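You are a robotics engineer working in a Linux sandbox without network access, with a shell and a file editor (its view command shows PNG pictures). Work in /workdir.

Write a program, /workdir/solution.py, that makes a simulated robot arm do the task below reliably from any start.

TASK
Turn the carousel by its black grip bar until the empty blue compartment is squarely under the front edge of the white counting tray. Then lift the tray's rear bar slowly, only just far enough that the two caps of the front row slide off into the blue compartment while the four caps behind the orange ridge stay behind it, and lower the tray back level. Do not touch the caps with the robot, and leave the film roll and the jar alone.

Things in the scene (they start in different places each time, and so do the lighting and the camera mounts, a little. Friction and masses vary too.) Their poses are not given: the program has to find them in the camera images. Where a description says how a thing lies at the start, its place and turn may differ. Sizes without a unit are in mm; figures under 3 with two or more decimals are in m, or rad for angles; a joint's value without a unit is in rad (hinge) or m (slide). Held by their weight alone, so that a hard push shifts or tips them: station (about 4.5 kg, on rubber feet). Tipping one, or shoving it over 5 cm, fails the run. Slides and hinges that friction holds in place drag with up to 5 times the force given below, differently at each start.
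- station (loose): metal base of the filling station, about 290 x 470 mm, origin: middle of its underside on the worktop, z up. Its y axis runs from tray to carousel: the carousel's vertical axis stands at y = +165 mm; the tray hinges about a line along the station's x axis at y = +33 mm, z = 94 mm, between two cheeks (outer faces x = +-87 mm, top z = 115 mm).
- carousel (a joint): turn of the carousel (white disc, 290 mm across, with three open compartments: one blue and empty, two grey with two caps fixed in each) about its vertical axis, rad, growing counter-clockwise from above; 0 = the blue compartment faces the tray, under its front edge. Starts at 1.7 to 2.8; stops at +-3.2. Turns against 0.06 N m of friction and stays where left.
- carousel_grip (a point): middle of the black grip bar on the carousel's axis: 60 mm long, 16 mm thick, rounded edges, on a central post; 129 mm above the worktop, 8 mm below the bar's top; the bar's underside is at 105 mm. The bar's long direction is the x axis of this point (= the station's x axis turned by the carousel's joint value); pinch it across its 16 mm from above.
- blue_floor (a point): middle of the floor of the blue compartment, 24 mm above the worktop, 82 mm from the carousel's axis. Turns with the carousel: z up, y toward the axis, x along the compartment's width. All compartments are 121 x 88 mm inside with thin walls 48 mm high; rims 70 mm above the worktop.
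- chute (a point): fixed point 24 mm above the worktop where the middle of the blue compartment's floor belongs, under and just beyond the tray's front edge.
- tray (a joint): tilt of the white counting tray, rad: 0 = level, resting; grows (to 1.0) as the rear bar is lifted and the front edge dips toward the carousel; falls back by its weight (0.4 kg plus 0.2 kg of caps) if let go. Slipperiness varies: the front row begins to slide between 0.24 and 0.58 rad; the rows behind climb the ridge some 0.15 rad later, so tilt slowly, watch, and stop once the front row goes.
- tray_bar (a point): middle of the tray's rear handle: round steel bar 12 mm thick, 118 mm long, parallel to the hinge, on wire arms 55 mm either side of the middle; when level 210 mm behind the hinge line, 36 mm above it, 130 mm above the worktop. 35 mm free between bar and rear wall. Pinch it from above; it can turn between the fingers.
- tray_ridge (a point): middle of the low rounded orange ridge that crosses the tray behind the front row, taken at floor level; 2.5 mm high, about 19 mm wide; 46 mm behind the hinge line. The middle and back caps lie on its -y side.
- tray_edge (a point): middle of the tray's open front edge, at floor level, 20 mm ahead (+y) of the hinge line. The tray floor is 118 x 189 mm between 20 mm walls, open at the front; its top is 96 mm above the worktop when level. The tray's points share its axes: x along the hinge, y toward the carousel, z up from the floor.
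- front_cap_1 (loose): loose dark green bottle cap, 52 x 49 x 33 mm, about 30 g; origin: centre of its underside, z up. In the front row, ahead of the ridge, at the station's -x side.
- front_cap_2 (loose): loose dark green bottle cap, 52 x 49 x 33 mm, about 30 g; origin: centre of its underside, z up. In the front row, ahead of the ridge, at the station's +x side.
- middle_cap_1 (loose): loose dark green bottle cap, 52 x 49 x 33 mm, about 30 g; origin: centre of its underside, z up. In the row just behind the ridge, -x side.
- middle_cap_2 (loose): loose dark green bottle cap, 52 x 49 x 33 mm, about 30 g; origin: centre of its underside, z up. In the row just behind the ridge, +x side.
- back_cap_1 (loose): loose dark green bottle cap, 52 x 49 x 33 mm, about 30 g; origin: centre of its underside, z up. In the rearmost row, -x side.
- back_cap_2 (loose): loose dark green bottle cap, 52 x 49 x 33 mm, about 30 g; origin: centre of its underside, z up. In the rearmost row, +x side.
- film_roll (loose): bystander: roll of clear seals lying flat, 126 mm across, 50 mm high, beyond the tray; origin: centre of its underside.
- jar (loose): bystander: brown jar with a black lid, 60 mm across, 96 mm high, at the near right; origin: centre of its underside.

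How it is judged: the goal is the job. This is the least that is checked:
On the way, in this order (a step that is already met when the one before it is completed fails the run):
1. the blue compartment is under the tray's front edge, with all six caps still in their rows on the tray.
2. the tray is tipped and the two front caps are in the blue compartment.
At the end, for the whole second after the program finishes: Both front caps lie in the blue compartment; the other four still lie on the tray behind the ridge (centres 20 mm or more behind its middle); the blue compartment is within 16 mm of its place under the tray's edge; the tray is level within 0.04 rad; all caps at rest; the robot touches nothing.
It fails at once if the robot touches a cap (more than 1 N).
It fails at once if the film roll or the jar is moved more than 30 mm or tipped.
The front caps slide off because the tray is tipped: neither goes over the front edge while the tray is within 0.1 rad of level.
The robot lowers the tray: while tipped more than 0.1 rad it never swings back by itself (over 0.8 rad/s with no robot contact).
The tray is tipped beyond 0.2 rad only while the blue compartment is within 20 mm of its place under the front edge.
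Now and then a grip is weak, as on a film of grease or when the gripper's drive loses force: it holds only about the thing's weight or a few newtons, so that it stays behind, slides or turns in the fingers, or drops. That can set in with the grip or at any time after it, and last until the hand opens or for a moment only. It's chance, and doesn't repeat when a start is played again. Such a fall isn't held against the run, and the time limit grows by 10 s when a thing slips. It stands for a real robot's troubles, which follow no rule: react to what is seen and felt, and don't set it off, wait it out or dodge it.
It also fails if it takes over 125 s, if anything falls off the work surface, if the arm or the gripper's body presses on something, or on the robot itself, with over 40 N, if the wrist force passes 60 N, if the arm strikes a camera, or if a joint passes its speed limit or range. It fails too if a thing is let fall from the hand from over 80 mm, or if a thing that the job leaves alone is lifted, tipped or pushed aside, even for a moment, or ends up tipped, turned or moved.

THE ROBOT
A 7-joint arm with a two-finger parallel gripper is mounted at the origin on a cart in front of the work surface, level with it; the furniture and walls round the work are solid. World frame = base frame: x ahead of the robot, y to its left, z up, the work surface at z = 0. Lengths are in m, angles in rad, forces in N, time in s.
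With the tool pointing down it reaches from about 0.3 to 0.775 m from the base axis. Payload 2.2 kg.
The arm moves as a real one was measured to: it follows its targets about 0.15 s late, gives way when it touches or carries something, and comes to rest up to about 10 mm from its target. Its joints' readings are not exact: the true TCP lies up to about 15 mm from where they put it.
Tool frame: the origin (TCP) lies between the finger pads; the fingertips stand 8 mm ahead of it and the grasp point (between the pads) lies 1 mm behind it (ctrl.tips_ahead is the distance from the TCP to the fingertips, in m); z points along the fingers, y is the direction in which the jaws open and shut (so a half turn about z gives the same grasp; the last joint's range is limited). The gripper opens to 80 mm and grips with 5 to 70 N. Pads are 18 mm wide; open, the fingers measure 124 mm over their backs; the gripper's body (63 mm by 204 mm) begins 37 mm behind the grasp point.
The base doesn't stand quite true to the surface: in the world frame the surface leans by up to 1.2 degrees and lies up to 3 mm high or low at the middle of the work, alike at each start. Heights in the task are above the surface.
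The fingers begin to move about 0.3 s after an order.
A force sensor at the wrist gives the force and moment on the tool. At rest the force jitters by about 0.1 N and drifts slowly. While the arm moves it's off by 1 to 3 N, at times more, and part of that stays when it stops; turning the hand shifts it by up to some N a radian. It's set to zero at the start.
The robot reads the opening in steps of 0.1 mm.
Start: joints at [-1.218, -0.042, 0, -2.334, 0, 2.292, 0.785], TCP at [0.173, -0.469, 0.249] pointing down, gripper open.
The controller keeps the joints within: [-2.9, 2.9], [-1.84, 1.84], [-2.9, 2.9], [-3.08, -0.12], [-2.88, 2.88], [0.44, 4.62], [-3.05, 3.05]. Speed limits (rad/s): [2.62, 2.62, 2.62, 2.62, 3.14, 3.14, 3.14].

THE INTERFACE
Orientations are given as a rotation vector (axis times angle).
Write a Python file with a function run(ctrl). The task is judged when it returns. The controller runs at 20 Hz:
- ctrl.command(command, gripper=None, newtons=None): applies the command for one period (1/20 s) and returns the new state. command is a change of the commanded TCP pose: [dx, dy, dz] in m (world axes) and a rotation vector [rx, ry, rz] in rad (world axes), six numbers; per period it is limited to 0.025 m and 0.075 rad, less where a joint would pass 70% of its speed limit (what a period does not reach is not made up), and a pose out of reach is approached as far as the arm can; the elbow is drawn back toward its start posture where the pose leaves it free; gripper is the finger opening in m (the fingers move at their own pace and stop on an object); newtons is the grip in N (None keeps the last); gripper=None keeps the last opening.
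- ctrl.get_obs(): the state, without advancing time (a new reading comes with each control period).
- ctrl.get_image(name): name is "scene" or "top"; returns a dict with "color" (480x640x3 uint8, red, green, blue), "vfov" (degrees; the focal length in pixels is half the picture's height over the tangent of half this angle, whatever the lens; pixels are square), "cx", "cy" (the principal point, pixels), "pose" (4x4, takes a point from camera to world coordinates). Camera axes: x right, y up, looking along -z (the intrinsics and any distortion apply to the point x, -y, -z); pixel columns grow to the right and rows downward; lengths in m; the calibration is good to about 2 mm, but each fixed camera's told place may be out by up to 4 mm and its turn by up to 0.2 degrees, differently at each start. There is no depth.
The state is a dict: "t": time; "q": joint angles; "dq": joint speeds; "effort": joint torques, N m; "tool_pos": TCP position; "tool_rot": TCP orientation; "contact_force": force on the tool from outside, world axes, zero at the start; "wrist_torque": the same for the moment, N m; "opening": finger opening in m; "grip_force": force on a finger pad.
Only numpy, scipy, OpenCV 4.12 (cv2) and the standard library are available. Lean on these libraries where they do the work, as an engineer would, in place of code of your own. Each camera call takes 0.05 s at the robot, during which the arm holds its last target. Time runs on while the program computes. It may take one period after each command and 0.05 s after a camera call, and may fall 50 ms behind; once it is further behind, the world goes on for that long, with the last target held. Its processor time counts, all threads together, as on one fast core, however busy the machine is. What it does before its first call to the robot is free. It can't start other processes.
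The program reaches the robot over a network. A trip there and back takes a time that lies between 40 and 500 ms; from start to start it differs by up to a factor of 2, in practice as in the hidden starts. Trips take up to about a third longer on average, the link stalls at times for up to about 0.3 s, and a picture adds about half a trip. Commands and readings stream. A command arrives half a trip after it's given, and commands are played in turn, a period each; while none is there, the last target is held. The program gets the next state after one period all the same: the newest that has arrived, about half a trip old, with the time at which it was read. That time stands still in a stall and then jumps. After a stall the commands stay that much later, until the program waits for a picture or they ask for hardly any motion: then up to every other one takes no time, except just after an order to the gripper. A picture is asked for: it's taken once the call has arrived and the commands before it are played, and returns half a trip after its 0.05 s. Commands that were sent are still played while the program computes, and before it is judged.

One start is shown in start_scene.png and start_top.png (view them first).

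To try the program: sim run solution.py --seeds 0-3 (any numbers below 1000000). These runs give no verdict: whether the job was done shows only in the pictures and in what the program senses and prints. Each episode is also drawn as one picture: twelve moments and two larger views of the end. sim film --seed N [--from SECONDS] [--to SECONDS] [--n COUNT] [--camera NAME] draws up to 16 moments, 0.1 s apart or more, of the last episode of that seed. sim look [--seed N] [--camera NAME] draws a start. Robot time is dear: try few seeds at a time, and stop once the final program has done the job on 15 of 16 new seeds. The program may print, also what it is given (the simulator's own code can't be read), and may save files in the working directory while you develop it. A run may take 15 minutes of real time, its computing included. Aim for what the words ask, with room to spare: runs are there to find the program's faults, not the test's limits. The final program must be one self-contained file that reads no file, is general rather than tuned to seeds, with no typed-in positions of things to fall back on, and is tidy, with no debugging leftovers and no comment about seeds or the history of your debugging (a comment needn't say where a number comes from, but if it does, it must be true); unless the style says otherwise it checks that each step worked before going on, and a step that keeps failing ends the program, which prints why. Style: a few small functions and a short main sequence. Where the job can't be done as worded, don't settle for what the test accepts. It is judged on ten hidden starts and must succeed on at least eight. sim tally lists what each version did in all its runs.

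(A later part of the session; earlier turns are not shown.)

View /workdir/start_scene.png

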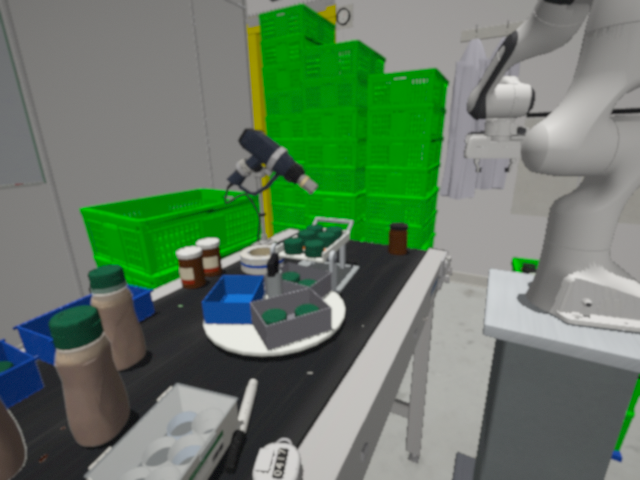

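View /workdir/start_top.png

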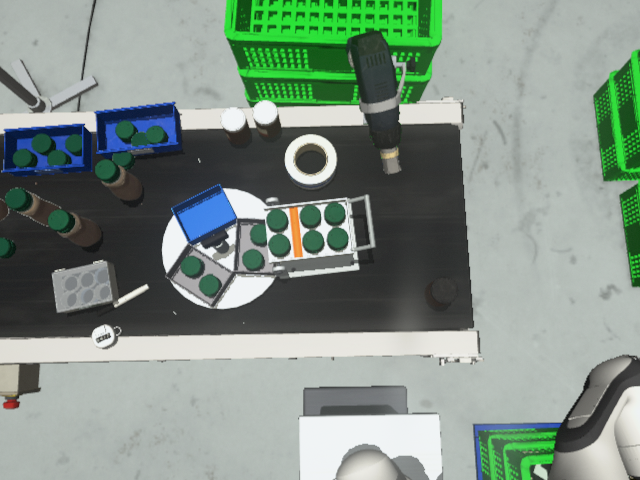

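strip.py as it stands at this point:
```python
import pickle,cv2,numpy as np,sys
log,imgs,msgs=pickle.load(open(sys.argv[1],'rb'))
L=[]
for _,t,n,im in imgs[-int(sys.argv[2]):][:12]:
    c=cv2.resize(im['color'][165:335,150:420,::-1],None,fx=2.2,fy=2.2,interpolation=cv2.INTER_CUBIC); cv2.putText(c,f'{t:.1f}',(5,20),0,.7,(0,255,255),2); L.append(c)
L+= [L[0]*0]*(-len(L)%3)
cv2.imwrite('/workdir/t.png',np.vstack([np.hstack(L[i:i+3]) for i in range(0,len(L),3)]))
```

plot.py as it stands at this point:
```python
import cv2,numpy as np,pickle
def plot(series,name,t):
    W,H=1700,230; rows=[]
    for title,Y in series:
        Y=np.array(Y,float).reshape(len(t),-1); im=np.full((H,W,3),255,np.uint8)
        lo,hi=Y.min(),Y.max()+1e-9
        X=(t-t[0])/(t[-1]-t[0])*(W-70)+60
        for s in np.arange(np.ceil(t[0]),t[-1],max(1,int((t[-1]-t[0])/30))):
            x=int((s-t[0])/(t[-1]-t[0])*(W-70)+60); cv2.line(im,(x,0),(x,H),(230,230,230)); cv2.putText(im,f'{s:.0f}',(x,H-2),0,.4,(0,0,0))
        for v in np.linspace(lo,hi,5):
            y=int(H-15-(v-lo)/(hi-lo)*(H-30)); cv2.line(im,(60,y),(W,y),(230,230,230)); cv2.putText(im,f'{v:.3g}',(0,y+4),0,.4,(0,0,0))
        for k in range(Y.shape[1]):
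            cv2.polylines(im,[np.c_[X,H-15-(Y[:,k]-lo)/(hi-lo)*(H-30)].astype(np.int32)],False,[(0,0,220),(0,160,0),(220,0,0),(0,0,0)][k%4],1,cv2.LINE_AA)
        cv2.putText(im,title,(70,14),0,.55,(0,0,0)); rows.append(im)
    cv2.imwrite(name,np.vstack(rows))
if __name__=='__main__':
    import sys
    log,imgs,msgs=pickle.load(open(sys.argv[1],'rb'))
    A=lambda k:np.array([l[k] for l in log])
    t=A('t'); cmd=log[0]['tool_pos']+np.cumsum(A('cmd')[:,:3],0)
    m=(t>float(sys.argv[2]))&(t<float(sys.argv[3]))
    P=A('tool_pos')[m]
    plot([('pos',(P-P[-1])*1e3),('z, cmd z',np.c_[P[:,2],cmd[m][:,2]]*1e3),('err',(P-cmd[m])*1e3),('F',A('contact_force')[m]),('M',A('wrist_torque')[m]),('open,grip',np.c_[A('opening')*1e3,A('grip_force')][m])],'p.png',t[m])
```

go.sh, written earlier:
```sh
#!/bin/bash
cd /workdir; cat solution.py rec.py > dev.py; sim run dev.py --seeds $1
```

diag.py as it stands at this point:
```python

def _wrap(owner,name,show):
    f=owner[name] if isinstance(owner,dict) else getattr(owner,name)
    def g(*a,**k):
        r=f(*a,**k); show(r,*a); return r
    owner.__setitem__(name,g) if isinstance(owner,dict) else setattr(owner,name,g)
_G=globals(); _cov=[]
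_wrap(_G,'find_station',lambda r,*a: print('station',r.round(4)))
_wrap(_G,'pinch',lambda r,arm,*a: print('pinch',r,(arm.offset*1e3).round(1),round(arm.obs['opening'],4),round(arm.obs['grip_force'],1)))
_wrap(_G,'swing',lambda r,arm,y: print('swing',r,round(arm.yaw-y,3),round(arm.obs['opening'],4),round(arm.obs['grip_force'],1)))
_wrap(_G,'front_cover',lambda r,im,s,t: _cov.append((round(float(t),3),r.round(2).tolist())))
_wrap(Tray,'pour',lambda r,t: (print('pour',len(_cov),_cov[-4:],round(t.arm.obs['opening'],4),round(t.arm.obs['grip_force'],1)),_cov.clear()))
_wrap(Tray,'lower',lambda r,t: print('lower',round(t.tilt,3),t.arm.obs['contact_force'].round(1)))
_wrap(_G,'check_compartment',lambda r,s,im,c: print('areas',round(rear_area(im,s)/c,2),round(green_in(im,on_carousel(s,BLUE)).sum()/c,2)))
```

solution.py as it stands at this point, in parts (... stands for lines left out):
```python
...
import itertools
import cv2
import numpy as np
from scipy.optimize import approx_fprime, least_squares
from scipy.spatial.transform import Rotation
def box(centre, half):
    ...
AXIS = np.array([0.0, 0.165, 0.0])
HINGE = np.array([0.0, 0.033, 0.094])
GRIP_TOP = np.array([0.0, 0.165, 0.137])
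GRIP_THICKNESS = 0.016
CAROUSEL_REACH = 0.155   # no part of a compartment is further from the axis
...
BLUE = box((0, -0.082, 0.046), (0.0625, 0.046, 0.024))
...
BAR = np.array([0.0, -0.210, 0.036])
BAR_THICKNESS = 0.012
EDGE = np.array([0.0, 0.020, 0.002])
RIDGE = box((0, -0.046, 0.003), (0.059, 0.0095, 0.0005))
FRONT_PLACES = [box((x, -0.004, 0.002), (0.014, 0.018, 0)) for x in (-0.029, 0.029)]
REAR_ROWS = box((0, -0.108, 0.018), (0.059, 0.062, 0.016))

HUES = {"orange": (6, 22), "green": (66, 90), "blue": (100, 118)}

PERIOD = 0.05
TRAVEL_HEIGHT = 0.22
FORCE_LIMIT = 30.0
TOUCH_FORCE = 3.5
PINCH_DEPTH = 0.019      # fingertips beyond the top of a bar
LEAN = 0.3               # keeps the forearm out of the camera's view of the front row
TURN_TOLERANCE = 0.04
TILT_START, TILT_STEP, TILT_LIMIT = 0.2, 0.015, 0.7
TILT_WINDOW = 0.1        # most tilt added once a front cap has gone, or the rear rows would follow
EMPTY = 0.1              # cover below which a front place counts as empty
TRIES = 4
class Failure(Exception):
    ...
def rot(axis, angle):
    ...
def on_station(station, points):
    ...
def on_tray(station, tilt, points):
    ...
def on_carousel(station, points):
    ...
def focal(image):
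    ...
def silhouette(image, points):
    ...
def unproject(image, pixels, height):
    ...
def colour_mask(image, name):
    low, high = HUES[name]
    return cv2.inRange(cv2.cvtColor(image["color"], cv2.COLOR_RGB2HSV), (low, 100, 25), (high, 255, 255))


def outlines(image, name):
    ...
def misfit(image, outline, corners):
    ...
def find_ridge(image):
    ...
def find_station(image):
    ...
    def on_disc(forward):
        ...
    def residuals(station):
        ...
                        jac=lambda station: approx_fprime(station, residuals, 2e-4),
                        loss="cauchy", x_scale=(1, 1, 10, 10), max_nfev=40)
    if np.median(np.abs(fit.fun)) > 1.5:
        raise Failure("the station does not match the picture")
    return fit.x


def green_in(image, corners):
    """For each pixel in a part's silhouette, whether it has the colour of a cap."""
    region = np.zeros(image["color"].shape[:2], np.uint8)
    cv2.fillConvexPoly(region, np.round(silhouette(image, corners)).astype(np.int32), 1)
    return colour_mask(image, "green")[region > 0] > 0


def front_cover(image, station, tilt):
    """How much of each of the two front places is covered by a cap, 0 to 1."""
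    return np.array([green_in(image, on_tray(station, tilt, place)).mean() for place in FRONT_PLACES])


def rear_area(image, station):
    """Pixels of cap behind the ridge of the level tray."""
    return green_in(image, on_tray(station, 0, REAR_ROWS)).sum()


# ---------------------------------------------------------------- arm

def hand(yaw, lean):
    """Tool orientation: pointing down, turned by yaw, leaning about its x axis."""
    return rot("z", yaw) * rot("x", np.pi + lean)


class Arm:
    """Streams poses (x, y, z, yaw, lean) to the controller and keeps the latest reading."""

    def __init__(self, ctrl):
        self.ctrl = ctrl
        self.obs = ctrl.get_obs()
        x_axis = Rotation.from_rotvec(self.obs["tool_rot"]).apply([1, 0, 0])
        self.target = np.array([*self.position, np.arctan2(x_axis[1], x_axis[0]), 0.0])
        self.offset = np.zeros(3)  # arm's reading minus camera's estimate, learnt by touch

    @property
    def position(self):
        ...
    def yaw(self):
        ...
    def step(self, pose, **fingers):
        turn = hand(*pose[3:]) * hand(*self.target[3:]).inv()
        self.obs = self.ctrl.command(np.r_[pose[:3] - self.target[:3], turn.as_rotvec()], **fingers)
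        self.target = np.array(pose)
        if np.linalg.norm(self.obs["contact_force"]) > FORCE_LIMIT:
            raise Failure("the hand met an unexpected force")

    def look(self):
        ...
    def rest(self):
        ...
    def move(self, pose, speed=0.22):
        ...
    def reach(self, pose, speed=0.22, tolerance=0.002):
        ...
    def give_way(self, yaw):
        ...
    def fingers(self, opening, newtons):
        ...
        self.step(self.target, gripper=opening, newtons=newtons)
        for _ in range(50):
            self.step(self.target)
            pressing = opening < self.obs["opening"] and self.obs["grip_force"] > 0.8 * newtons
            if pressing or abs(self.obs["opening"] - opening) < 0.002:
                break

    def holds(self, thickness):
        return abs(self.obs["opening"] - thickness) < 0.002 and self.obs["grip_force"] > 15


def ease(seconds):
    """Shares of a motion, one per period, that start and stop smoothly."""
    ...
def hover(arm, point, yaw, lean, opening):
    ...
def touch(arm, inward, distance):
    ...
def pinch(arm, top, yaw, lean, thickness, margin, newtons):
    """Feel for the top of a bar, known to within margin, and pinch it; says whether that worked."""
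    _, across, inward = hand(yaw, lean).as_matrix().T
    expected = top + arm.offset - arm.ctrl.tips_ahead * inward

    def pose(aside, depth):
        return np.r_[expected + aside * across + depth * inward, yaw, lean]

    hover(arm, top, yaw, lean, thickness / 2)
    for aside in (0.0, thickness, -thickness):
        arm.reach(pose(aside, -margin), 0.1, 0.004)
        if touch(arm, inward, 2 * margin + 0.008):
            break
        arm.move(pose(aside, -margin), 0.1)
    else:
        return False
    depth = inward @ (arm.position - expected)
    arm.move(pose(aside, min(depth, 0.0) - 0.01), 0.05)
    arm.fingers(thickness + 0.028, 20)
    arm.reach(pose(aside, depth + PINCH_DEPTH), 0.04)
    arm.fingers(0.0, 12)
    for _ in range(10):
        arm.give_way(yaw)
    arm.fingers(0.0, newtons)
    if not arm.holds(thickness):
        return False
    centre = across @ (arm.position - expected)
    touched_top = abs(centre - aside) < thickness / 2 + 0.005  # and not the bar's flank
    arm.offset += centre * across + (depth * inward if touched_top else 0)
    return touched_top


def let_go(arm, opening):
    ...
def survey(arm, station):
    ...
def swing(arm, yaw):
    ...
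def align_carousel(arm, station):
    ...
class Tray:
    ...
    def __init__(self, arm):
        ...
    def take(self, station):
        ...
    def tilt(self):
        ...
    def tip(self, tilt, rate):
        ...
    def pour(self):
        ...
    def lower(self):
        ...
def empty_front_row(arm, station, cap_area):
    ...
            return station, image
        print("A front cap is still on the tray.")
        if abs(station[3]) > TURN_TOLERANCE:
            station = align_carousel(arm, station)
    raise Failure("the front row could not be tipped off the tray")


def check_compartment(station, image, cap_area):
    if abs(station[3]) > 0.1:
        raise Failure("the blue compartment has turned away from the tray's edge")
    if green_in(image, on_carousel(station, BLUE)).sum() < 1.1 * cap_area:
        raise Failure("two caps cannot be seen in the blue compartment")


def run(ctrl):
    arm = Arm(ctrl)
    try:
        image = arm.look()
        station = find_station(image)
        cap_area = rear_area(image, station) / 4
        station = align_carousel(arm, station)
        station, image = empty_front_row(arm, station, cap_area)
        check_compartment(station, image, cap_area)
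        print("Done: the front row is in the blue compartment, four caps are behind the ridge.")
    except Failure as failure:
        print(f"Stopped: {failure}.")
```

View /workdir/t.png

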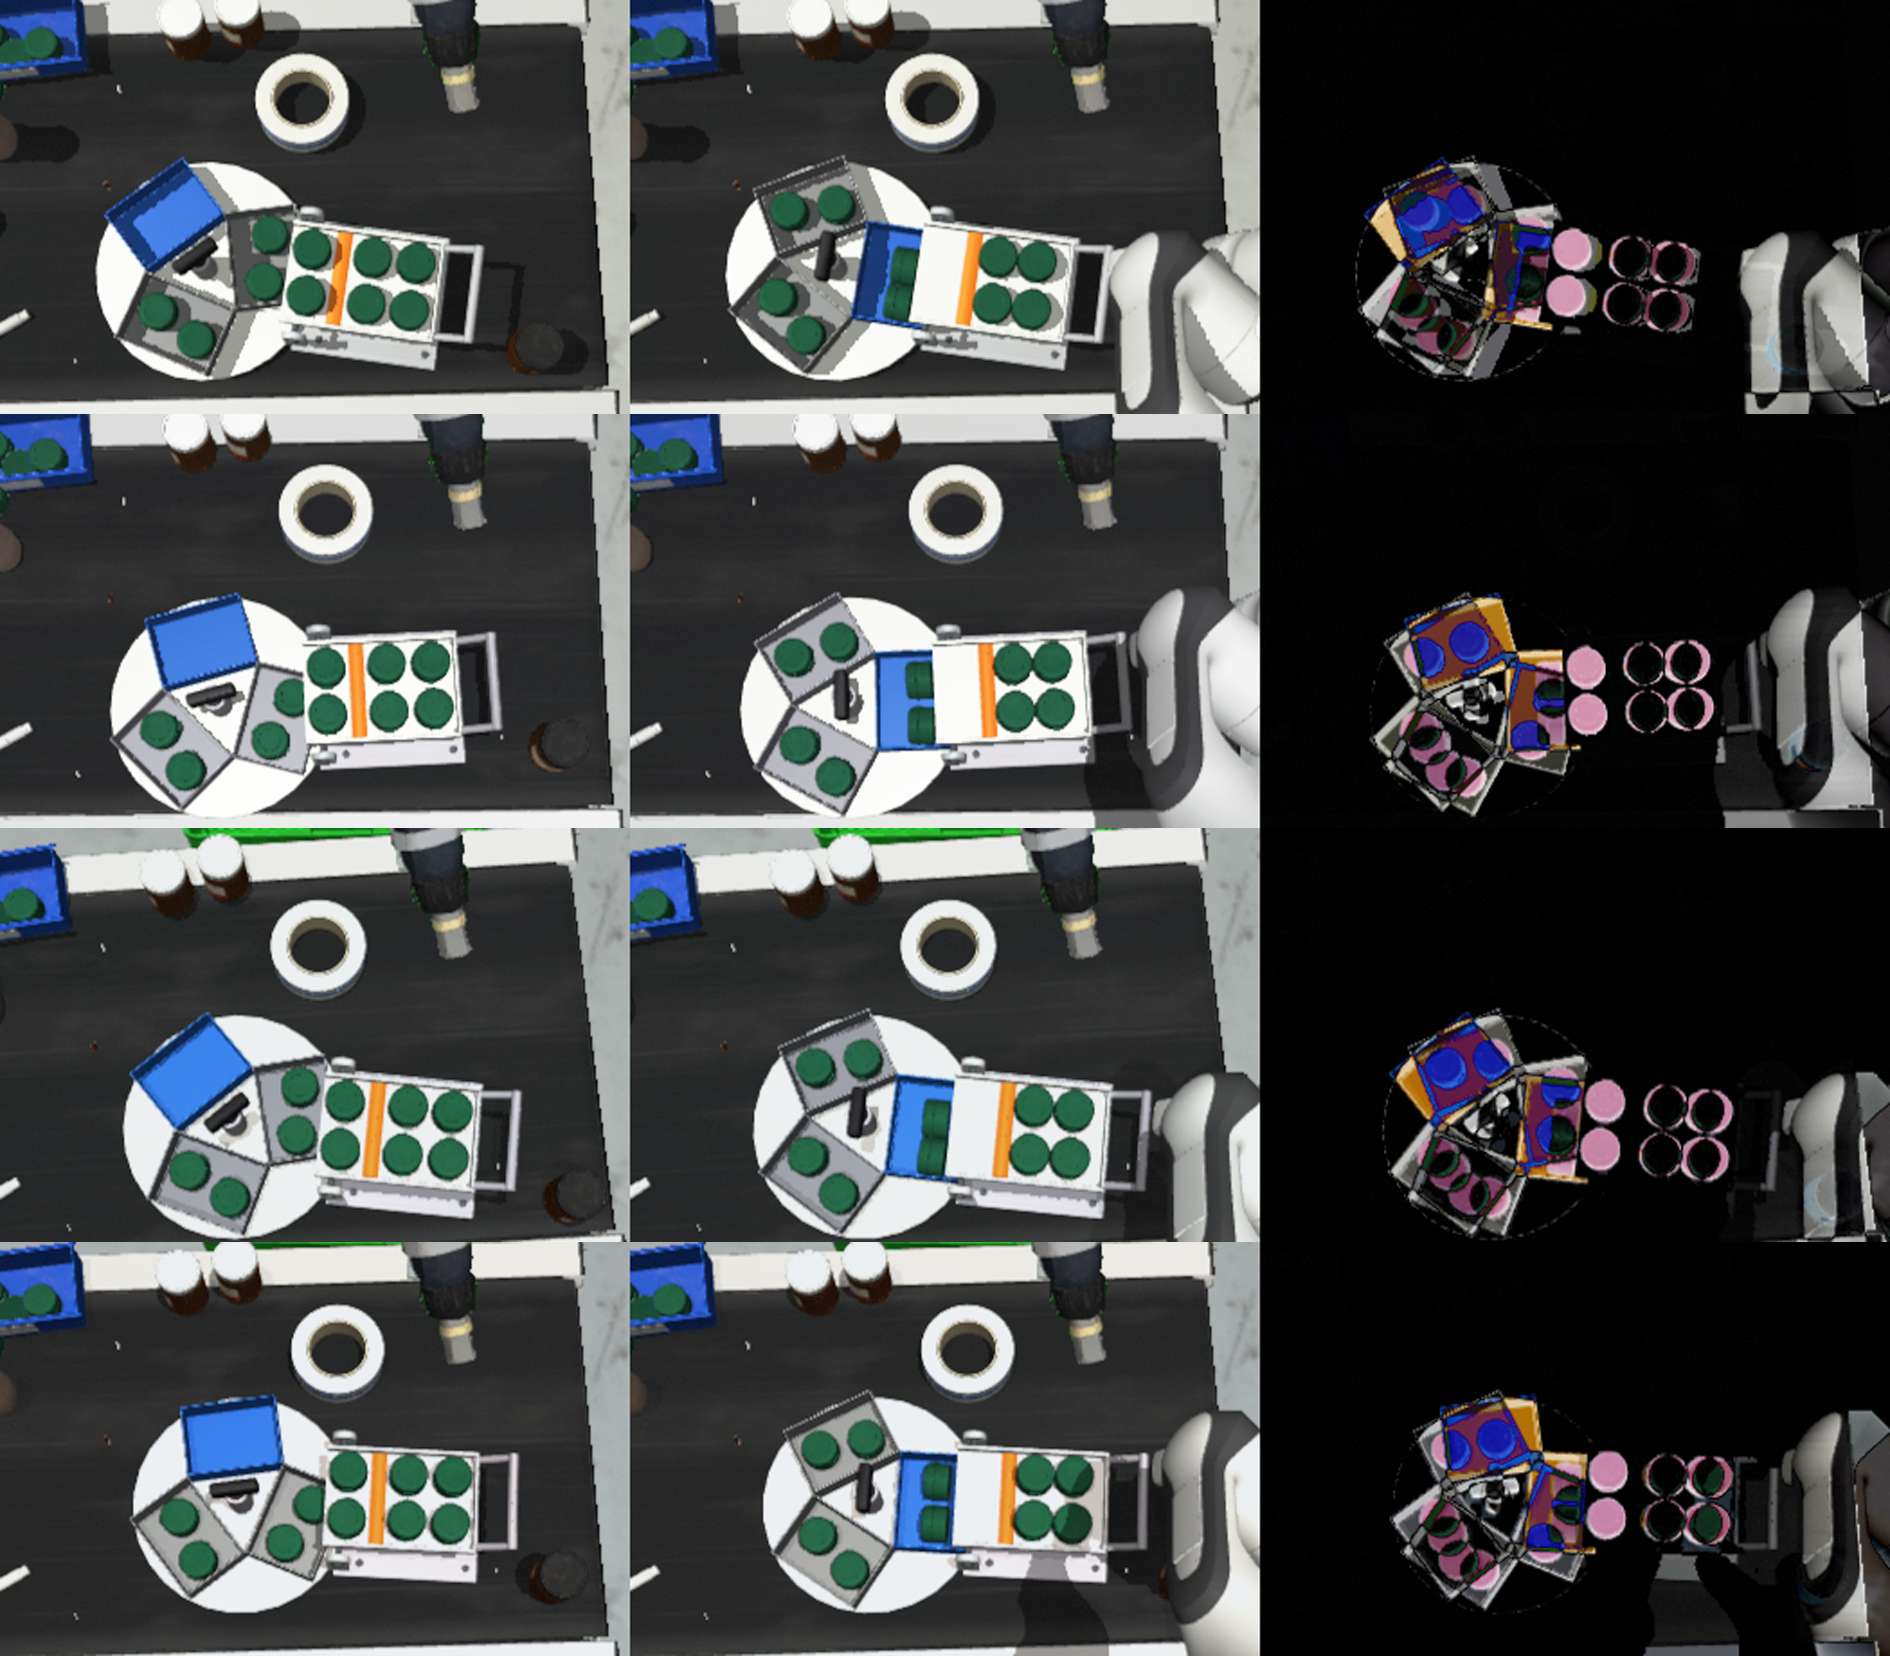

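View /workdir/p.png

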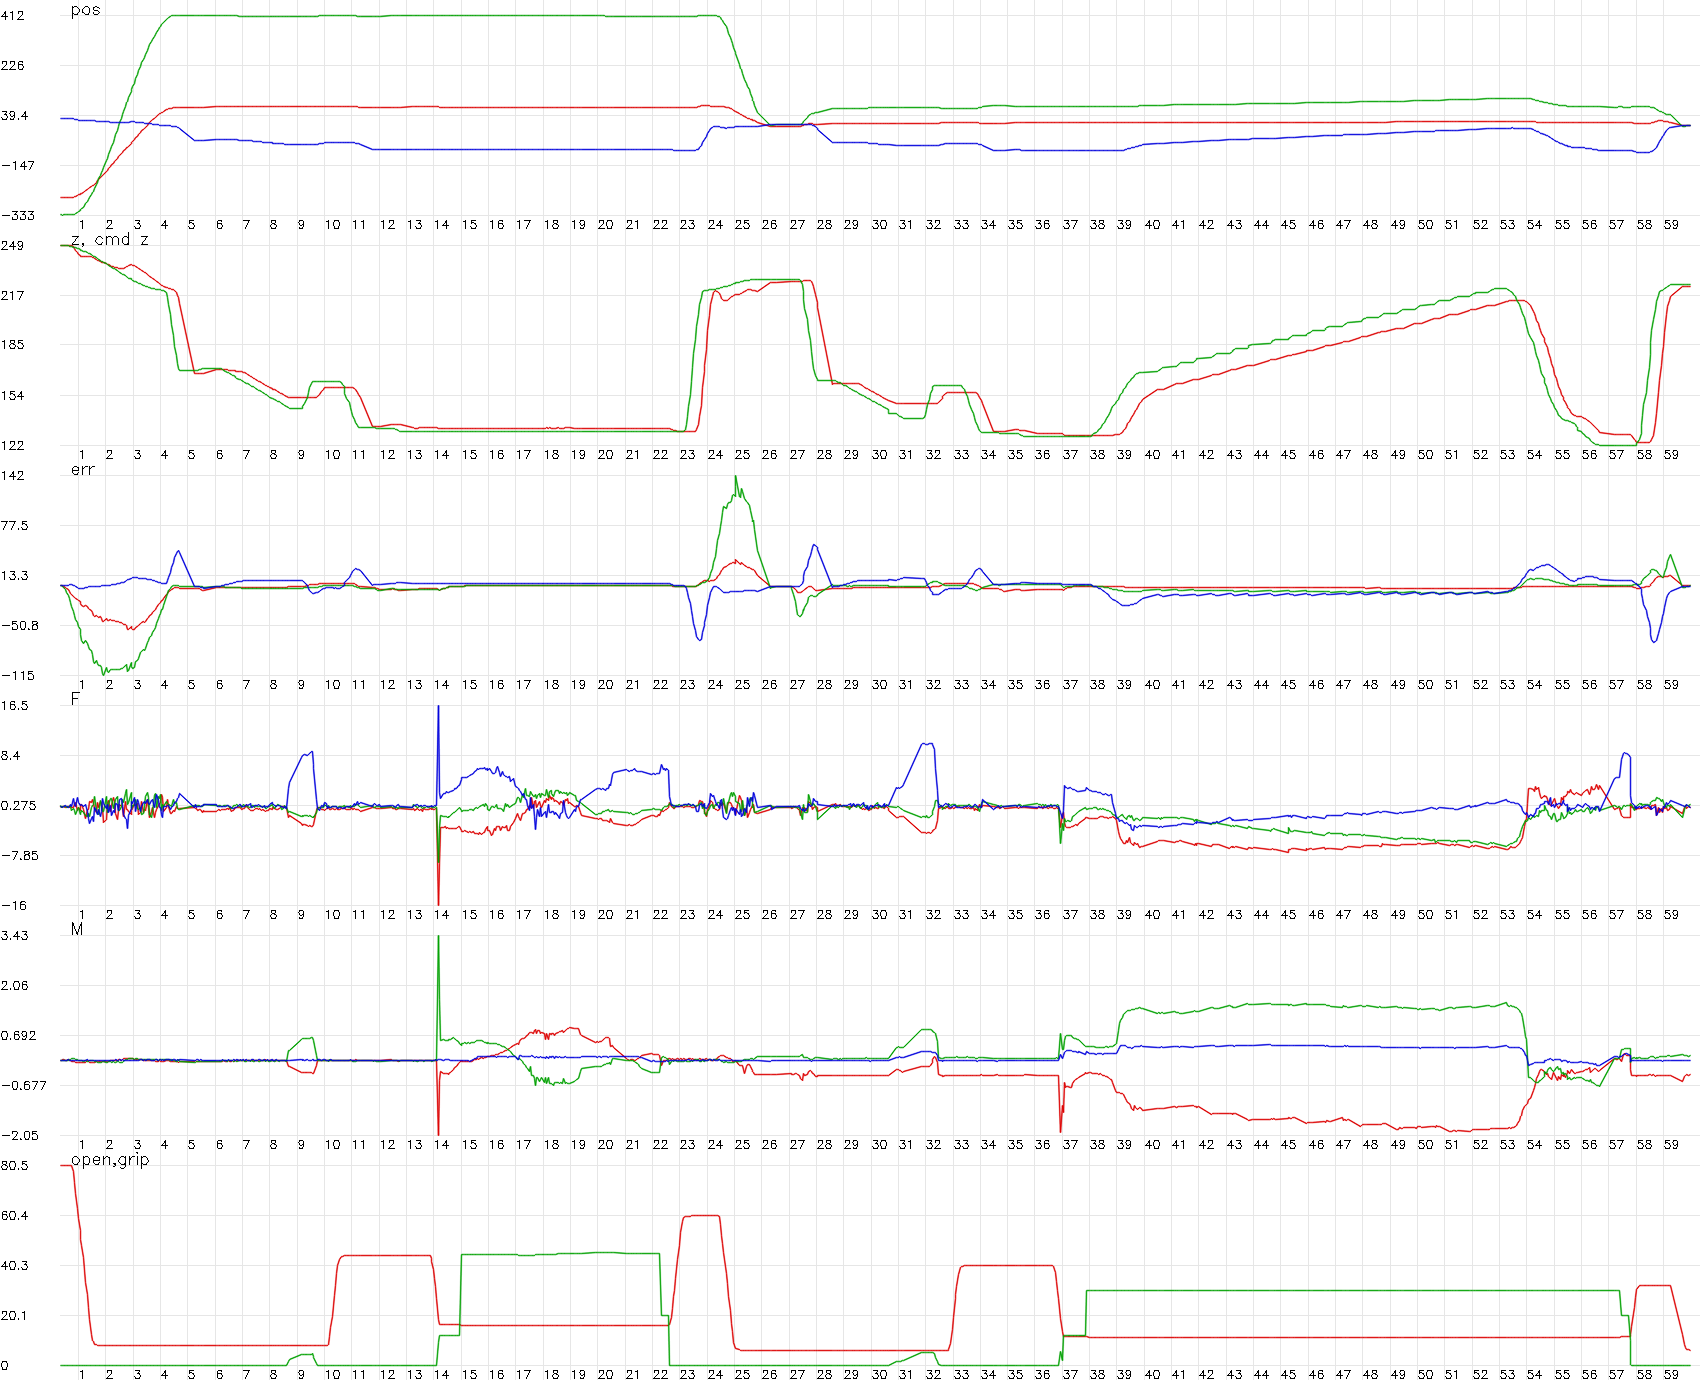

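```bash
cd /workdir; python3 - <<'E'
s=open('solution.py').read()
s=s.replace('''    arm.fingers(0.0, 12)
    for _ in range(10):
        arm.give_way(yaw)
    arm.fingers(0.0, newtons)
''','''    arm.close_gently(thickness)
    for _ in range(10):
        arm.give_way(yaw)
    arm.fingers(0.0, newtons)
''')
s=s.replace('''    def holds(self''','''    def close_gently(self, thickness):
        """Close slowly and lightly, so that an off-centre finger does not knock the bar."""
        for opening in np.arange(self.obs["opening"], thickness, -0.0012):
            self.step(self.target, gripper=opening, newtons=12)
        self.fingers(0.0, 12)

    def holds(self''')
s=s.replace('''        if np.linalg.norm(self.obs["contact_force"]) > FORCE_LIMIT:
            raise''','''        self.overloads = self.overloads + 1 if np.linalg.norm(self.obs["contact_force"]) > FORCE_LIMIT else 0
        if self.overloads > 2:
            raise''')
s=s.replace('''learnt by touch
''','''learnt by touch
        self.overloads = 0         # readings in a row above the force limit
''')
open('solution.py','w').write(s)
E
cat > fault.py <<'E'

# fault injection for testing recovery
_st=dict(turn=0,tray=0,z0=None)
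_step=Arm.step; _swing=swing; _pour=Tray.pour
def swing(arm,yaw):
    if _st['turn']==0: _st['turn']=1; _st['y']=yaw
    return _swing(arm,yaw)
def _p(t):
    if _st['tray']==0: _st['tray']=1; _st['t']=t
    return _pour(t)
Tray.pour=_p
def _s(arm,pose,**k):
    if _st['turn']==1 and pose[3]-_st['y']<1.0: _st['turn']=2; k=dict(gripper=0.0,newtons=5); print('FAULT weak')
    if _st['tray']==1 and _st['t'].ordered>0.27:
        _st['tray']=2; print('FAULT drop')
        _step(arm,pose,gripper=0.016)
        for _ in range(8): _step(arm,pose)
        k=dict(gripper=0.0)
    _step(arm,pose,**k)
Arm.step=_s
E
./go.sh 6-7 fault.py
```

```text
seed 6: ran (118.37 s, 0.24 s of it while the program computed)
  peaks (forces smoothed over 0.04 s; joint_speed as a share of its limit): {'wrist_N': 10.43, 'joint_speed': 0.29}
  printed:
    [  0.2 #0] station [ 0.5151  0.1205 -0.0492  2.7982]
    [ 17.6 #291] pinch True [0.1 0.1 7.3] 0.0158 44.8
    [ 20.6 #351] FAULT weak
    [ 21.1 #360] swing False 1.155 0.0164 5.1
    [ 26.2 #442] station [ 0.5146  0.12   -0.0453  0.7949]
    [ 26.2 #442] The carousel is still 0.79 rad off.
    [ 39.9 #655] pinch True [ 2.  -2.   7.4] 0.0158 45.0
    [ 43.3 #707] swing True -0.004 0.0158 45.1
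    [ 48.5 #787] station [ 0.5143  0.1197 -0.0421 -0.0044]
    [ 61.6 #991] pinch True [ 2.  -3.3  4.3] 0.0112 30.0
    [ 67.2 #1058] FAULT drop
    [ 67.8 #1070] pour 5 [(0.155, [0.94, 0.94]), (0.174, [0.94, 0.93]), (0.186, [0.93, 0.93]), (0.202, [0.92, 0.92])] 0.0116 6.3
    [ 70.8 #1119] lower 0.006 [-0.1 -0.1  5.5]
    [ 74.0 #1166] station [ 0.5143  0.1198 -0.0417 -0.0048]
    [ 74.0 #1166] A front cap is still on the tray.
    [ 86.4 #1362] pinch True [ 2.  -3.3  3.8] 0.0112 30.0
    [108.7 #1557] pour 28 [(0.49, [0.66, 0.75]), (0.508, [0.68, 0.77]), (0.521, [0.65, 0.76]), (0.538, [0.0, 0.0])] 0.0112 30.0
    [113.3 #1640] lower 0.003 [-0.9  0.7  5.5]
    [116.7 #1689] station [ 0.5143  0.1196 -0.044  -0.0012]
    [116.7 #1689] Stopped: two caps cannot be seen in the blue compartment.
    data/r50339725.pkl
seed 7: ran (113.73 s, 0.17 s of it while the program computed)
  peaks (forces smoothed over 0.04 s; joint_speed as a share of its limit): {'wrist_N': 11.11, 'joint_speed': 0.3}
  printed:
    [  0.3 #0] station [ 0.5114  0.1187 -0.1129  2.0472]
    [ 15.6 #256] pinch True [0.5 0.2 7.4] 0.016 44.9
    [ 17.5 #294] FAULT weak
    [ 17.8 #300] swing False 1.206 0.0163 4.9
    [ 22.7 #380] station [ 0.5111  0.1186 -0.1077  1.0264]
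    [ 22.7 #380] The carousel is still 1.03 rad off.
    [ 36.2 #598] pinch True [ 3.  -1.7  7.5] 0.0158 44.8
    [ 40.2 #658] swing True -0.005 0.0158 45.1
    [ 45.2 #739] station [ 0.5109  0.1186 -0.1036  0.0012]
    [ 58.4 #947] pinch True [ 2.7 -5.4  4.1] 0.0112 29.9
    [ 63.9 #1014] FAULT drop
    [ 64.8 #1026] pour 6 [(0.172, [0.99, 1.0]), (0.183, [0.99, 1.0]), (0.203, [1.0, 1.0]), (0.227, [1.0, 1.0])] 0.0161 1.8
    [ 67.8 #1075] lower 0.006 [-0.5 -0.8  5.2]
    [ 70.9 #1120] station [ 5.109e-01  1.185e-01 -1.035e-01  4.000e-04]
    [ 70.9 #1120] A front cap is still on the tray.
    [ 83.2 #1315] pinch True [ 2.7 -5.3  3.5] 0.0112 30.0
    [104.4 #1509] pour 28 [(0.49, [1.0, 1.0]), (0.507, [1.0, 1.0]), (0.524, [0.9, 1.0]), (0.527, [0.0, 0.0])] 0.0112 30.0
    [108.8 #1589] lower 0.002 [-0.4 -0.1  4.8]
    [112.1 #1636] station [ 0.5109  0.1184 -0.1041  0.0061]
    [112.1 #1636] areas 4.03 1.43
    [112.1 #1636] Done: the front row is in the blue compartment, four caps are behind the ridge.
    data/r509593655.pkl
seed 6 drawn, picture: /workdir/pics/film_12_6.png
seed 7 drawn, picture: /workdir/pics/film_12_7.png
2 run
```

```bash
cd /workdir; python3 strip.py data/r50339725.pkl 9;  python3 plot.py data/r50339725.pkl 0 90
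```

View /workdir/t.png

View /workdir/p.png

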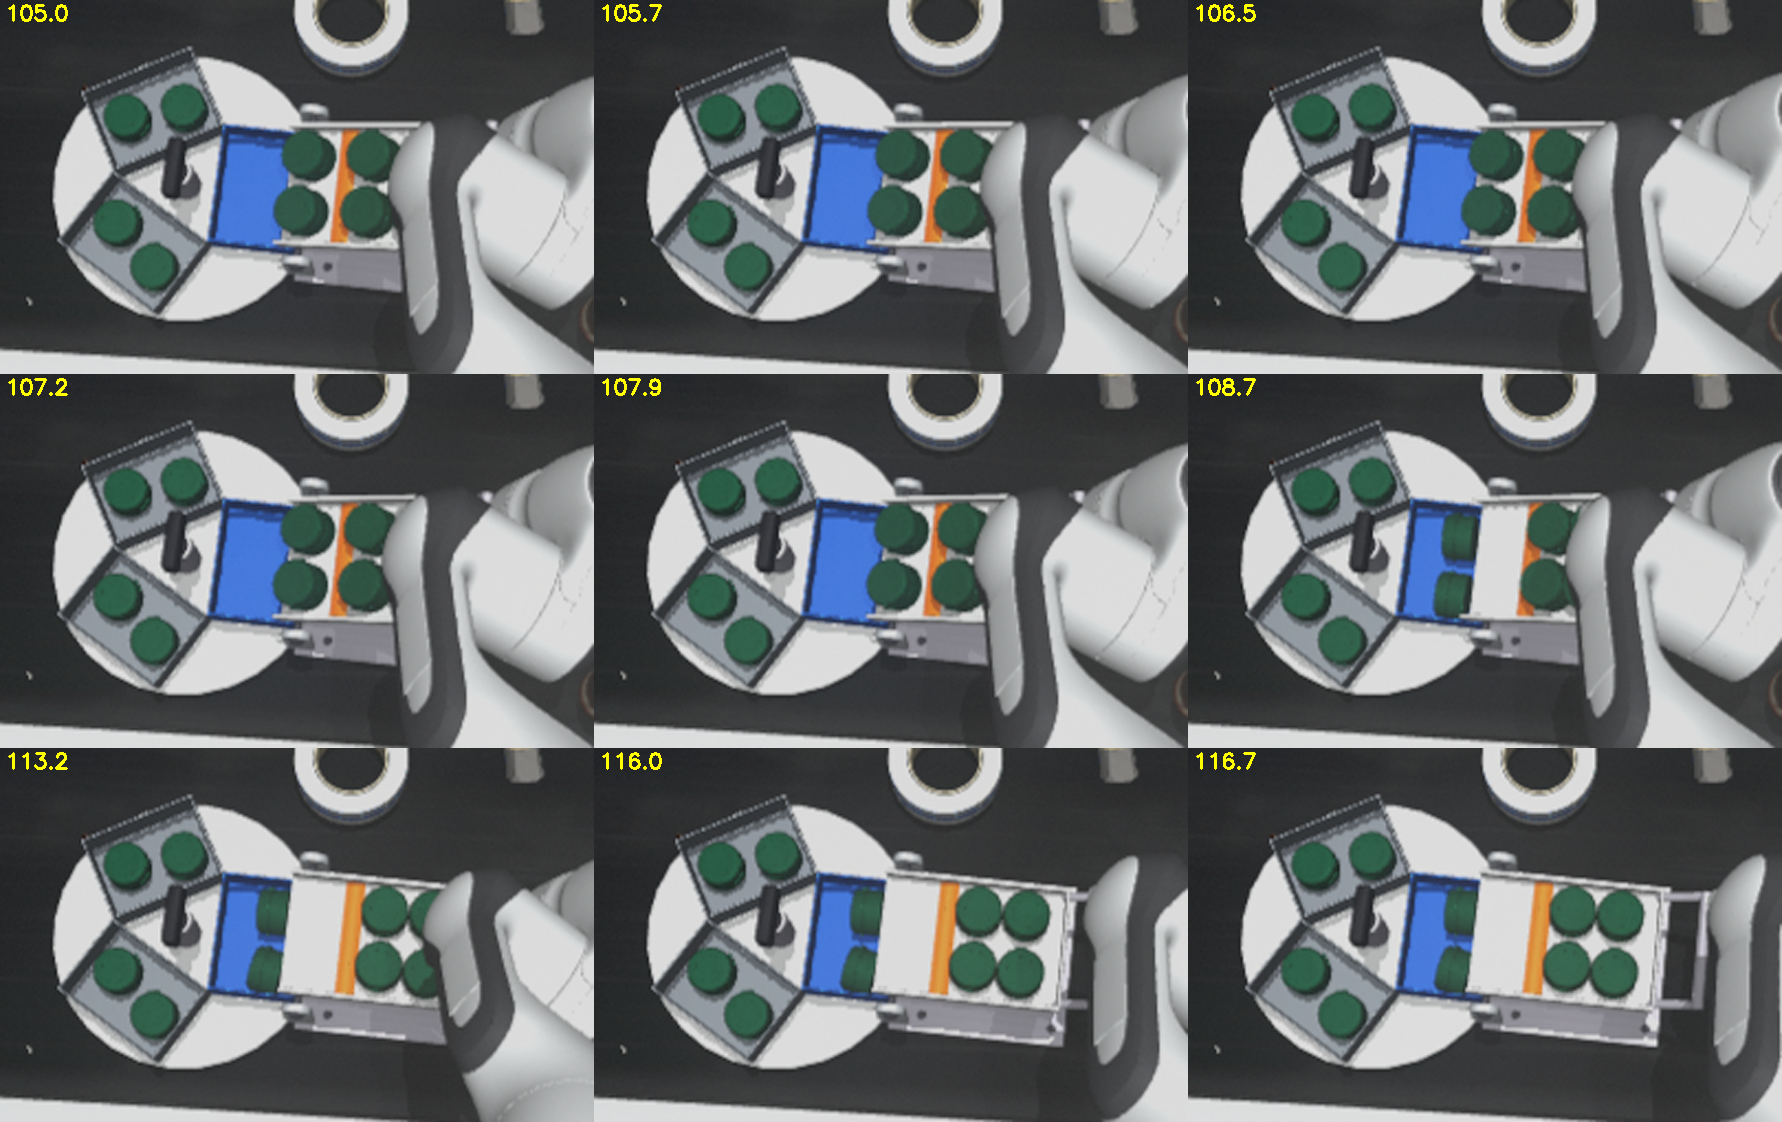

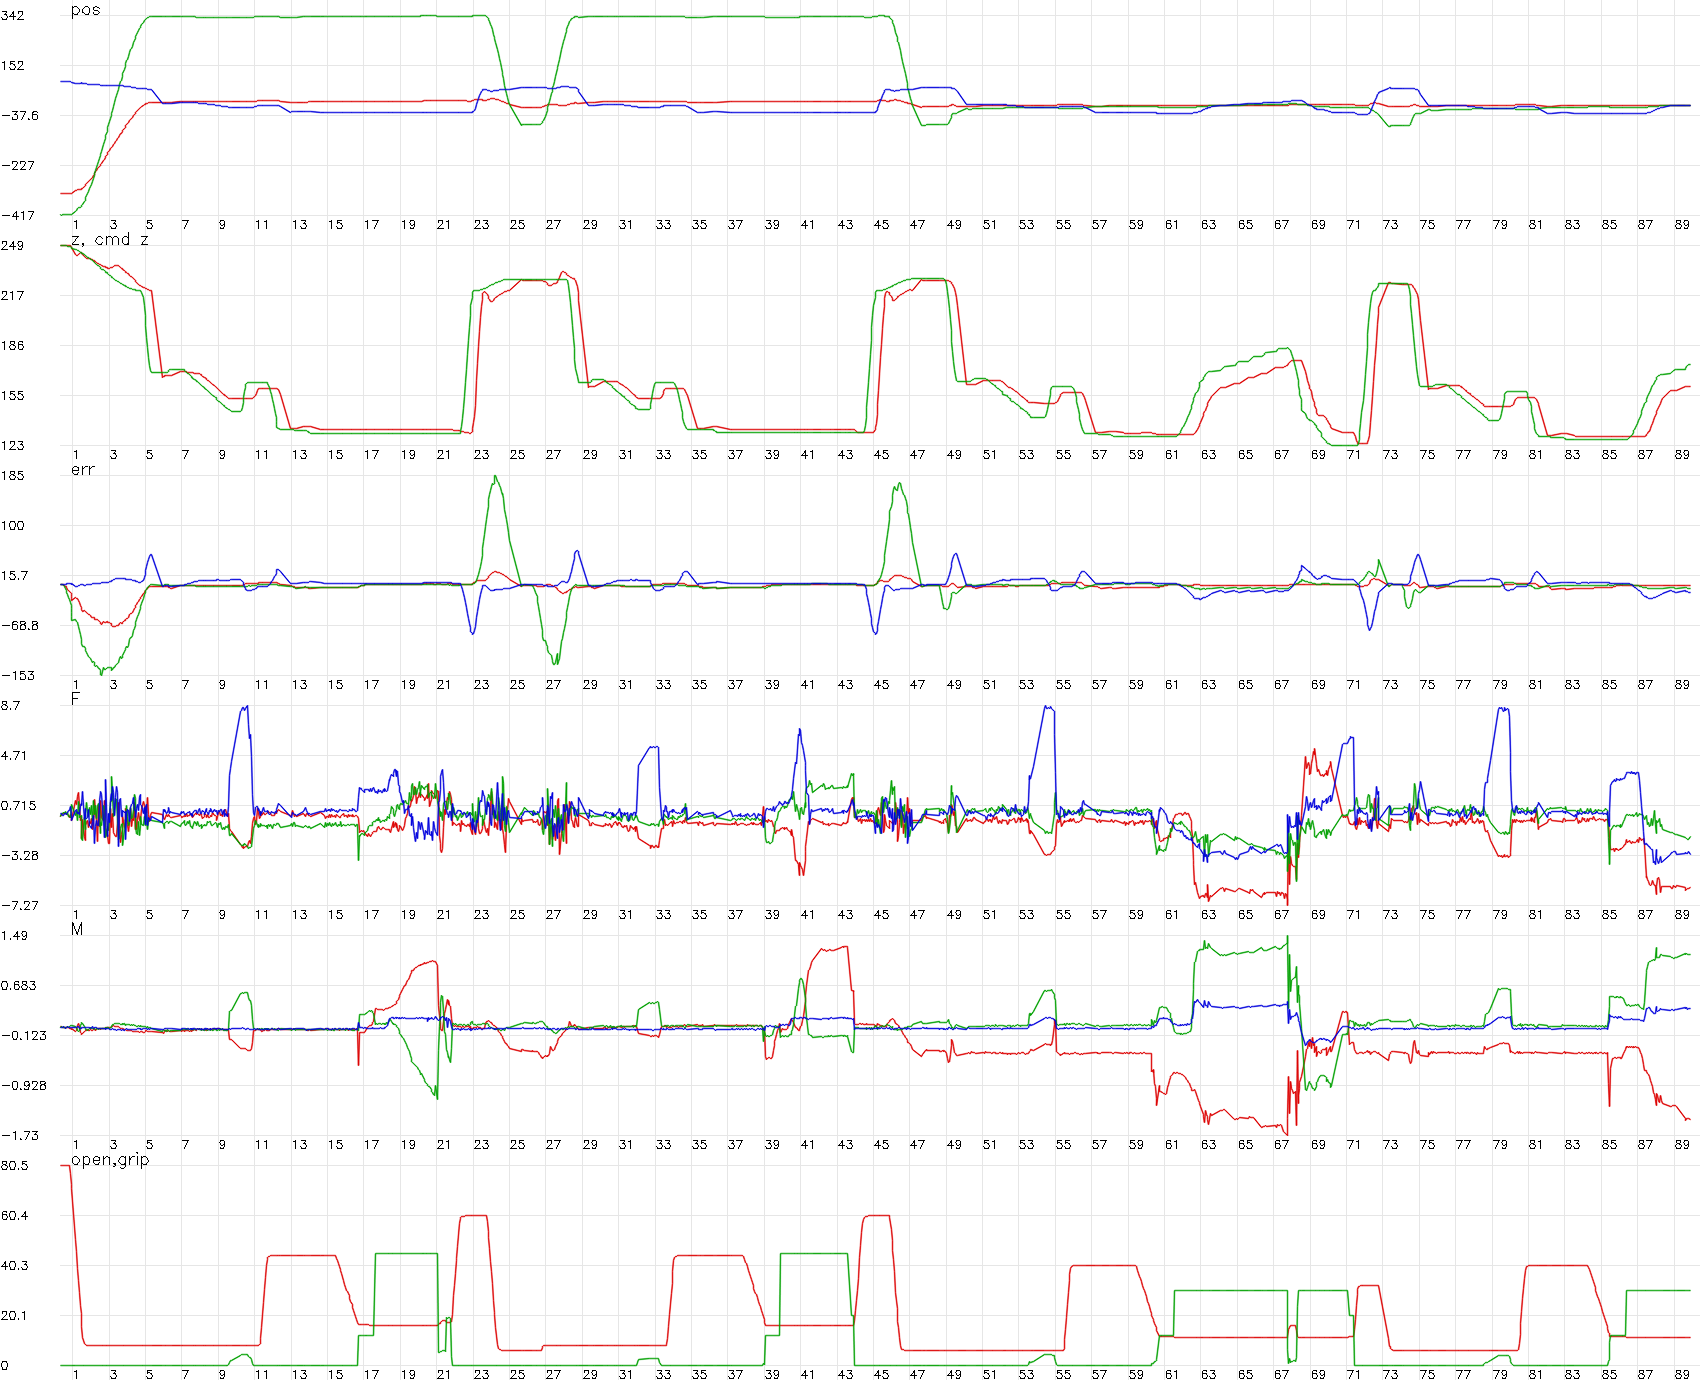

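```bash
cd /workdir; cat > col.py <<'E'
import pickle,glob,cv2,numpy as np,solution as S
def px(im,c):
    r=np.zeros((480,640),np.uint8); cv2.fillConvexPoly(r,np.round(S.silhouette(im,c)).astype(np.int32),1)
    return cv2.cvtColor(im['color'],cv2.COLOR_RGB2HSV)[r>0]
q=lambda p:' '.join('%3d-%3d'%tuple(np.percentile(p[:,k],(5,95))) for k in range(3))
for f in sorted(glob.glob('data/r*.pkl')):
    log,imgs,msgs=pickle.load(open(f,'rb'))
    pm=[m for m in msgs if m[2][0]=='pour']
    if not pm: continue
    im0=imgs[0][3]; s=S.find_station(im0)
    k=max(i for i,x in enumerate(imgs) if x[0]<=pm[-1][0])
    tl=pm[-1][2][2][-3][0]
    F=lambda im,t:np.vstack([px(im,S.on_tray(s,t,p)) for p in S.FRONT_PLACES])
    print(f[5:12],'cap',q(F(imgs[k-2][3],tl)),'| empty',q(F(imgs[k][3],tl)),'| ridge',q(px(im0,S.on_tray(s,0,S.box((0,-.046,.003),(.045,.005,0))))),'| blue',q(px(im0,S.on_carousel(s,S.box((0,-.082,.07),(.058,.042,0))))))
E
python3 col.py
```

```text
r323716 cap  75- 77 158-173  58- 98 | empty  90- 90   2-  3 240-240 | ridge  15- 18 192-215 235-237 | blue 107-109 191-213  78-239
r413518 cap  75- 76 155-170  60- 95 | empty 100-105   5-  6 242-242 | ridge  15- 18 192-214 236-237 | blue 108-109 189-213  75-238
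r503397 cap  77- 80  85-120  64- 88 | empty   0-120   0-  1 219-220 | ridge  16- 19 174-189 229-230 | blue 109-111 163-188  78-230
r509593 cap  75- 77 158-177  53- 79 | empty  30- 60   1-  2 228-230 | ridge  15- 18 195-216 236-237 | blue 109-110 196-217  75-229
r517923 cap  75- 77 148-164  62- 87 | empty  39- 43   7-  8 229-230 | ridge  14- 16 187-213 248-254 | blue 108-109 176-202  90-228
r882462 cap  75- 76 151-168  42-105 | empty  30- 45   2-  3 251-252 | ridge  13- 18 192-221 159-252 | blue 109-110 176-205  76-233
```

```bash
cd /workdir; python3 - <<'E'
s=open('solution.py').read()
def sub(a,b):
    global s
    assert a in s,a
    s=s.replace(a,b)
sub('''HUES = {"orange": (6, 22), "green": (66, 90), "blue": (100, 118)}
''','''CAP_SPAN = 0.062         # the most that one cap measures, corner to corner

# Lowest hue, highest hue and least saturation, on OpenCV's scales.
COLOURS = {"orange": (6, 25, 100), "green": (64, 90, 50), "blue": (100, 118, 100)}
''')
s=s.replace("0.016))\n\nCAP_SPAN","0.016))\nCAP_SPAN")
sub('''    low, high = HUES[name]
    return cv2.inRange(cv2.cvtColor(image["color"], cv2.COLOR_RGB2HSV), (low, 100, 25), (high, 255, 255))
''','''    low, high, saturation = COLOURS[name]
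    return cv2.inRange(cv2.cvtColor(image["color"], cv2.COLOR_RGB2HSV), (low, saturation, 25), (high, 255, 255))
''')
i=s.index("def green_in("); j=s.index("# ---------------------------------------------------------------- arm")
s=s[:i]+'''def green_in(image, corners):
    """Mask of the cap-coloured pixels in a part's silhouette, and the silhouette's area."""
    region = np.zeros(image["color"].shape[:2], np.uint8)
    cv2.fillConvexPoly(region, np.round(silhouette(image, corners)).astype(np.int32), 1)
    return region & colour_mask(image, "green"), region.sum()


def front_cover(image, station, tilt):
    """How much of each of the two front places is covered by a cap, 0 to 1."""
    places = [green_in(image, on_tray(station, tilt, place)) for place in FRONT_PLACES]
    return np.array([green.sum() / area for green, area in places])


def rear_area(image, station):
    """Pixels of cap behind the ridge of the level tray."""
    return green_in(image, on_tray(station, 0, REAR_ROWS))[0].sum()


def poured_span(image, station):
    """How far the caps in the blue compartment spread; the tray's edge may hide part of each."""
    green, _ = green_in(image, on_carousel(station, BLUE))
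    pixels = cv2.findNonZero(cv2.morphologyEx(green, cv2.MORPH_OPEN, np.ones((3, 3), np.uint8)))
    if pixels is None:
        return 0.0
    points = unproject(image, pixels[:, 0], BLUE[:, 2].mean())
    return 2 * cv2.minEnclosingCircle(points.astype(np.float32) * 1000)[1] / 1000


'''+s[j:]
sub("def check_compartment(station, image, cap_area):","def check_compartment(station, image):")
sub("if green_in(image, on_carousel(station, BLUE)).sum() < 1.1 * cap_area:","if poured_span(image, station) < 1.1 * CAP_SPAN:")
sub('''        station, image = empty_front_row(arm, station, cap_area)
        check_compartment(station, image, cap_area)''','''        station, image = empty_front_row(arm, station, cap_area)
        check_compartment(station, image)''')
open('solution.py','w').write(s)
d=open('diag.py').read()
d=d[:d.index("_wrap(_G,'check_comp")]+"_wrap(_G,'poured_span',lambda r,*a: print('span',round(r,3)))\n_wrap(_G,'rear_area',lambda r,*a: print('rear',r))\n"
open('diag.py','w').write(d)
f=open('fault.py').read()
f=f.replace("turn=0,tray","turn=2,tray").replace("gripper=0.016","gripper=0.04").replace("range(8)","range(14)").replace("ordered>0.27","ordered>0.33")
open('fault.py','w').write(f)
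import pickle,glob,solution as S
for f in sorted(glob.glob('data/r*.pkl')):
    log,imgs,msgs=pickle.load(open(f,'rb'))
    a,b=imgs[0][3],imgs[-1][3]
    if imgs[-1][2]!='top': continue
    s0,s1=S.find_station(a),S.find_station(b)
    print(f,round(S.rear_area(b,s1)/S.rear_area(a,s0)*4,2),round(S.poured_span(a,s0),3),round(S.poured_span(b,s1),3),S.front_cover(b,s1,0))
E
./go.sh 7-8 fault.py
```

```text
data/r323716639.pkl 3.99 0.0 0.095 [0. 0.]
data/r413518345.pkl 3.98 0.0 0.103 [0. 0.]
data/r50339725.pkl 4.0 0.0 0.11 [0. 0.]
data/r509593655.pkl 4.01 0.0 0.094 [0. 0.]
data/r516212544.pkl 3.99 0.0 0.11 [0. 0.]
data/r517923913.pkl 4.05 0.0 0.106 [0. 0.]
data/r88246214.pkl 4.01 0.0 0.094 [0. 0.]
seed 7: ran (98.37 s, 0.76 s of it while the program computed)
  peaks (forces smoothed over 0.04 s; joint_speed as a share of its limit): {'wrist_N': 14.78, 'joint_speed': 0.29}
  printed:
    [  0.3 #0] station [ 0.5114  0.1187 -0.1129  2.0472]
    [  0.3 #0] rear 1562
    [ 15.6 #256] pinch True [0.5 0.2 7.4] 0.016 44.9
    [ 22.2 #362] swing True -0.006 0.0158 44.9
    [ 27.2 #443] station [ 0.5108  0.1186 -0.1027 -0.008 ]
    [ 38.8 #634] pinch True [-0.  -5.1  4.2] 0.0113 30.1
    [ 47.6 #725] FAULT drop
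    [ 48.4 #741] pour 9 [(0.215, [1.0, 1.0]), (0.233, [1.0, 1.0]), (0.246, [1.0, 1.0]), (0.264, [1.0, 1.0])] 0.0327 0.6
    [ 51.6 #796] lower 0.05 [-1.5 -2.3 14.4]
    [ 54.8 #842] station [ 0.5108  0.1185 -0.1022 -0.007 ]
    [ 54.8 #842] rear 1561
    [ 54.8 #842] A front cap is still on the tray.
    [ 67.3 #1041] pinch True [-0.  -4.9  3.5] 0.0112 30.0
    [ 88.5 #1236] pour 28 [(0.497, [1.0, 1.0]), (0.51, [1.0, 1.0]), (0.529, [0.59, 0.98]), (0.531, [0.0, 0.0])] 0.0112 30.0
    [ 93.0 #1316] lower 0.002 [ 0.2 -0.1  4.7]
    [ 96.2 #1362] station [ 0.5108  0.1184 -0.1036 -0.0035]
    [ 96.2 #1362] rear 1568
    [ 96.2 #1362] span 0.096
    [ 96.2 #1362] Done: the front row is in the blue compartment, four caps are behind the ridge.
    data/r433194340.pkl
seed 8: ran (92.5 s, 0.1 s of it while the program computed)
  peaks (forces smoothed over 0.04 s; joint_speed as a share of its limit): {'wrist_N': 13.73, 'joint_speed': 0.27}
  printed:
    [  0.4 #0] station [0.5723 0.1445 0.1148 2.6643]
    [  0.4 #0] rear 1507
    [ 17.1 #270] pinch True [-0.  -0.1  7.9] 0.0158 44.9
    [ 24.0 #383] swing True -0.005 0.0158 45.0
    [ 29.2 #463] station [ 0.5718  0.1439  0.1224 -0.0036]
    [ 42.6 #667] pinch True [ 0.5 -4.4  5.7] 0.0111 30.0
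    [ 52.1 #758] FAULT drop
    [ 52.9 #774] pour 9 [(0.22, [1.0, 0.99]), (0.238, [1.0, 0.99]), (0.253, [1.0, 0.99]), (0.267, [1.0, 0.99])] 0.0285 0.8
    [ 56.2 #829] lower 0.05 [ 4.3 -2.2 12.6]
    [ 59.9 #880] station [ 0.5719  0.1439  0.1229 -0.0037]
    [ 59.9 #880] rear 1512
    [ 59.9 #880] A front cap is still on the tray.
    [ 72.3 #1074] pinch True [ 0.5 -4.4  5.2] 0.0112 30.0
    [ 84.1 #1181] pour 13 [(0.269, [1.0, 0.99]), (0.282, [1.0, 1.0]), (0.3, [0.85, 0.87]), (0.3, [0.0, 0.0])] 0.0112 30.0
    [ 87.6 #1238] lower 0.002 [0.9 0.2 5.3]
    [ 91.0 #1282] station [ 0.5719  0.1436  0.1223 -0.0034]
    [ 91.0 #1282] rear 1521
    [ 91.0 #1282] span 0.108
    [ 91.0 #1282] Done: the front row is in the blue compartment, four caps are behind the ridge.
    data/r667638345.pkl
seed 7 drawn, picture: /workdir/pics/film_14_7.png
seed 8 drawn, picture: /workdir/pics/film_14_8.png
2 run
```

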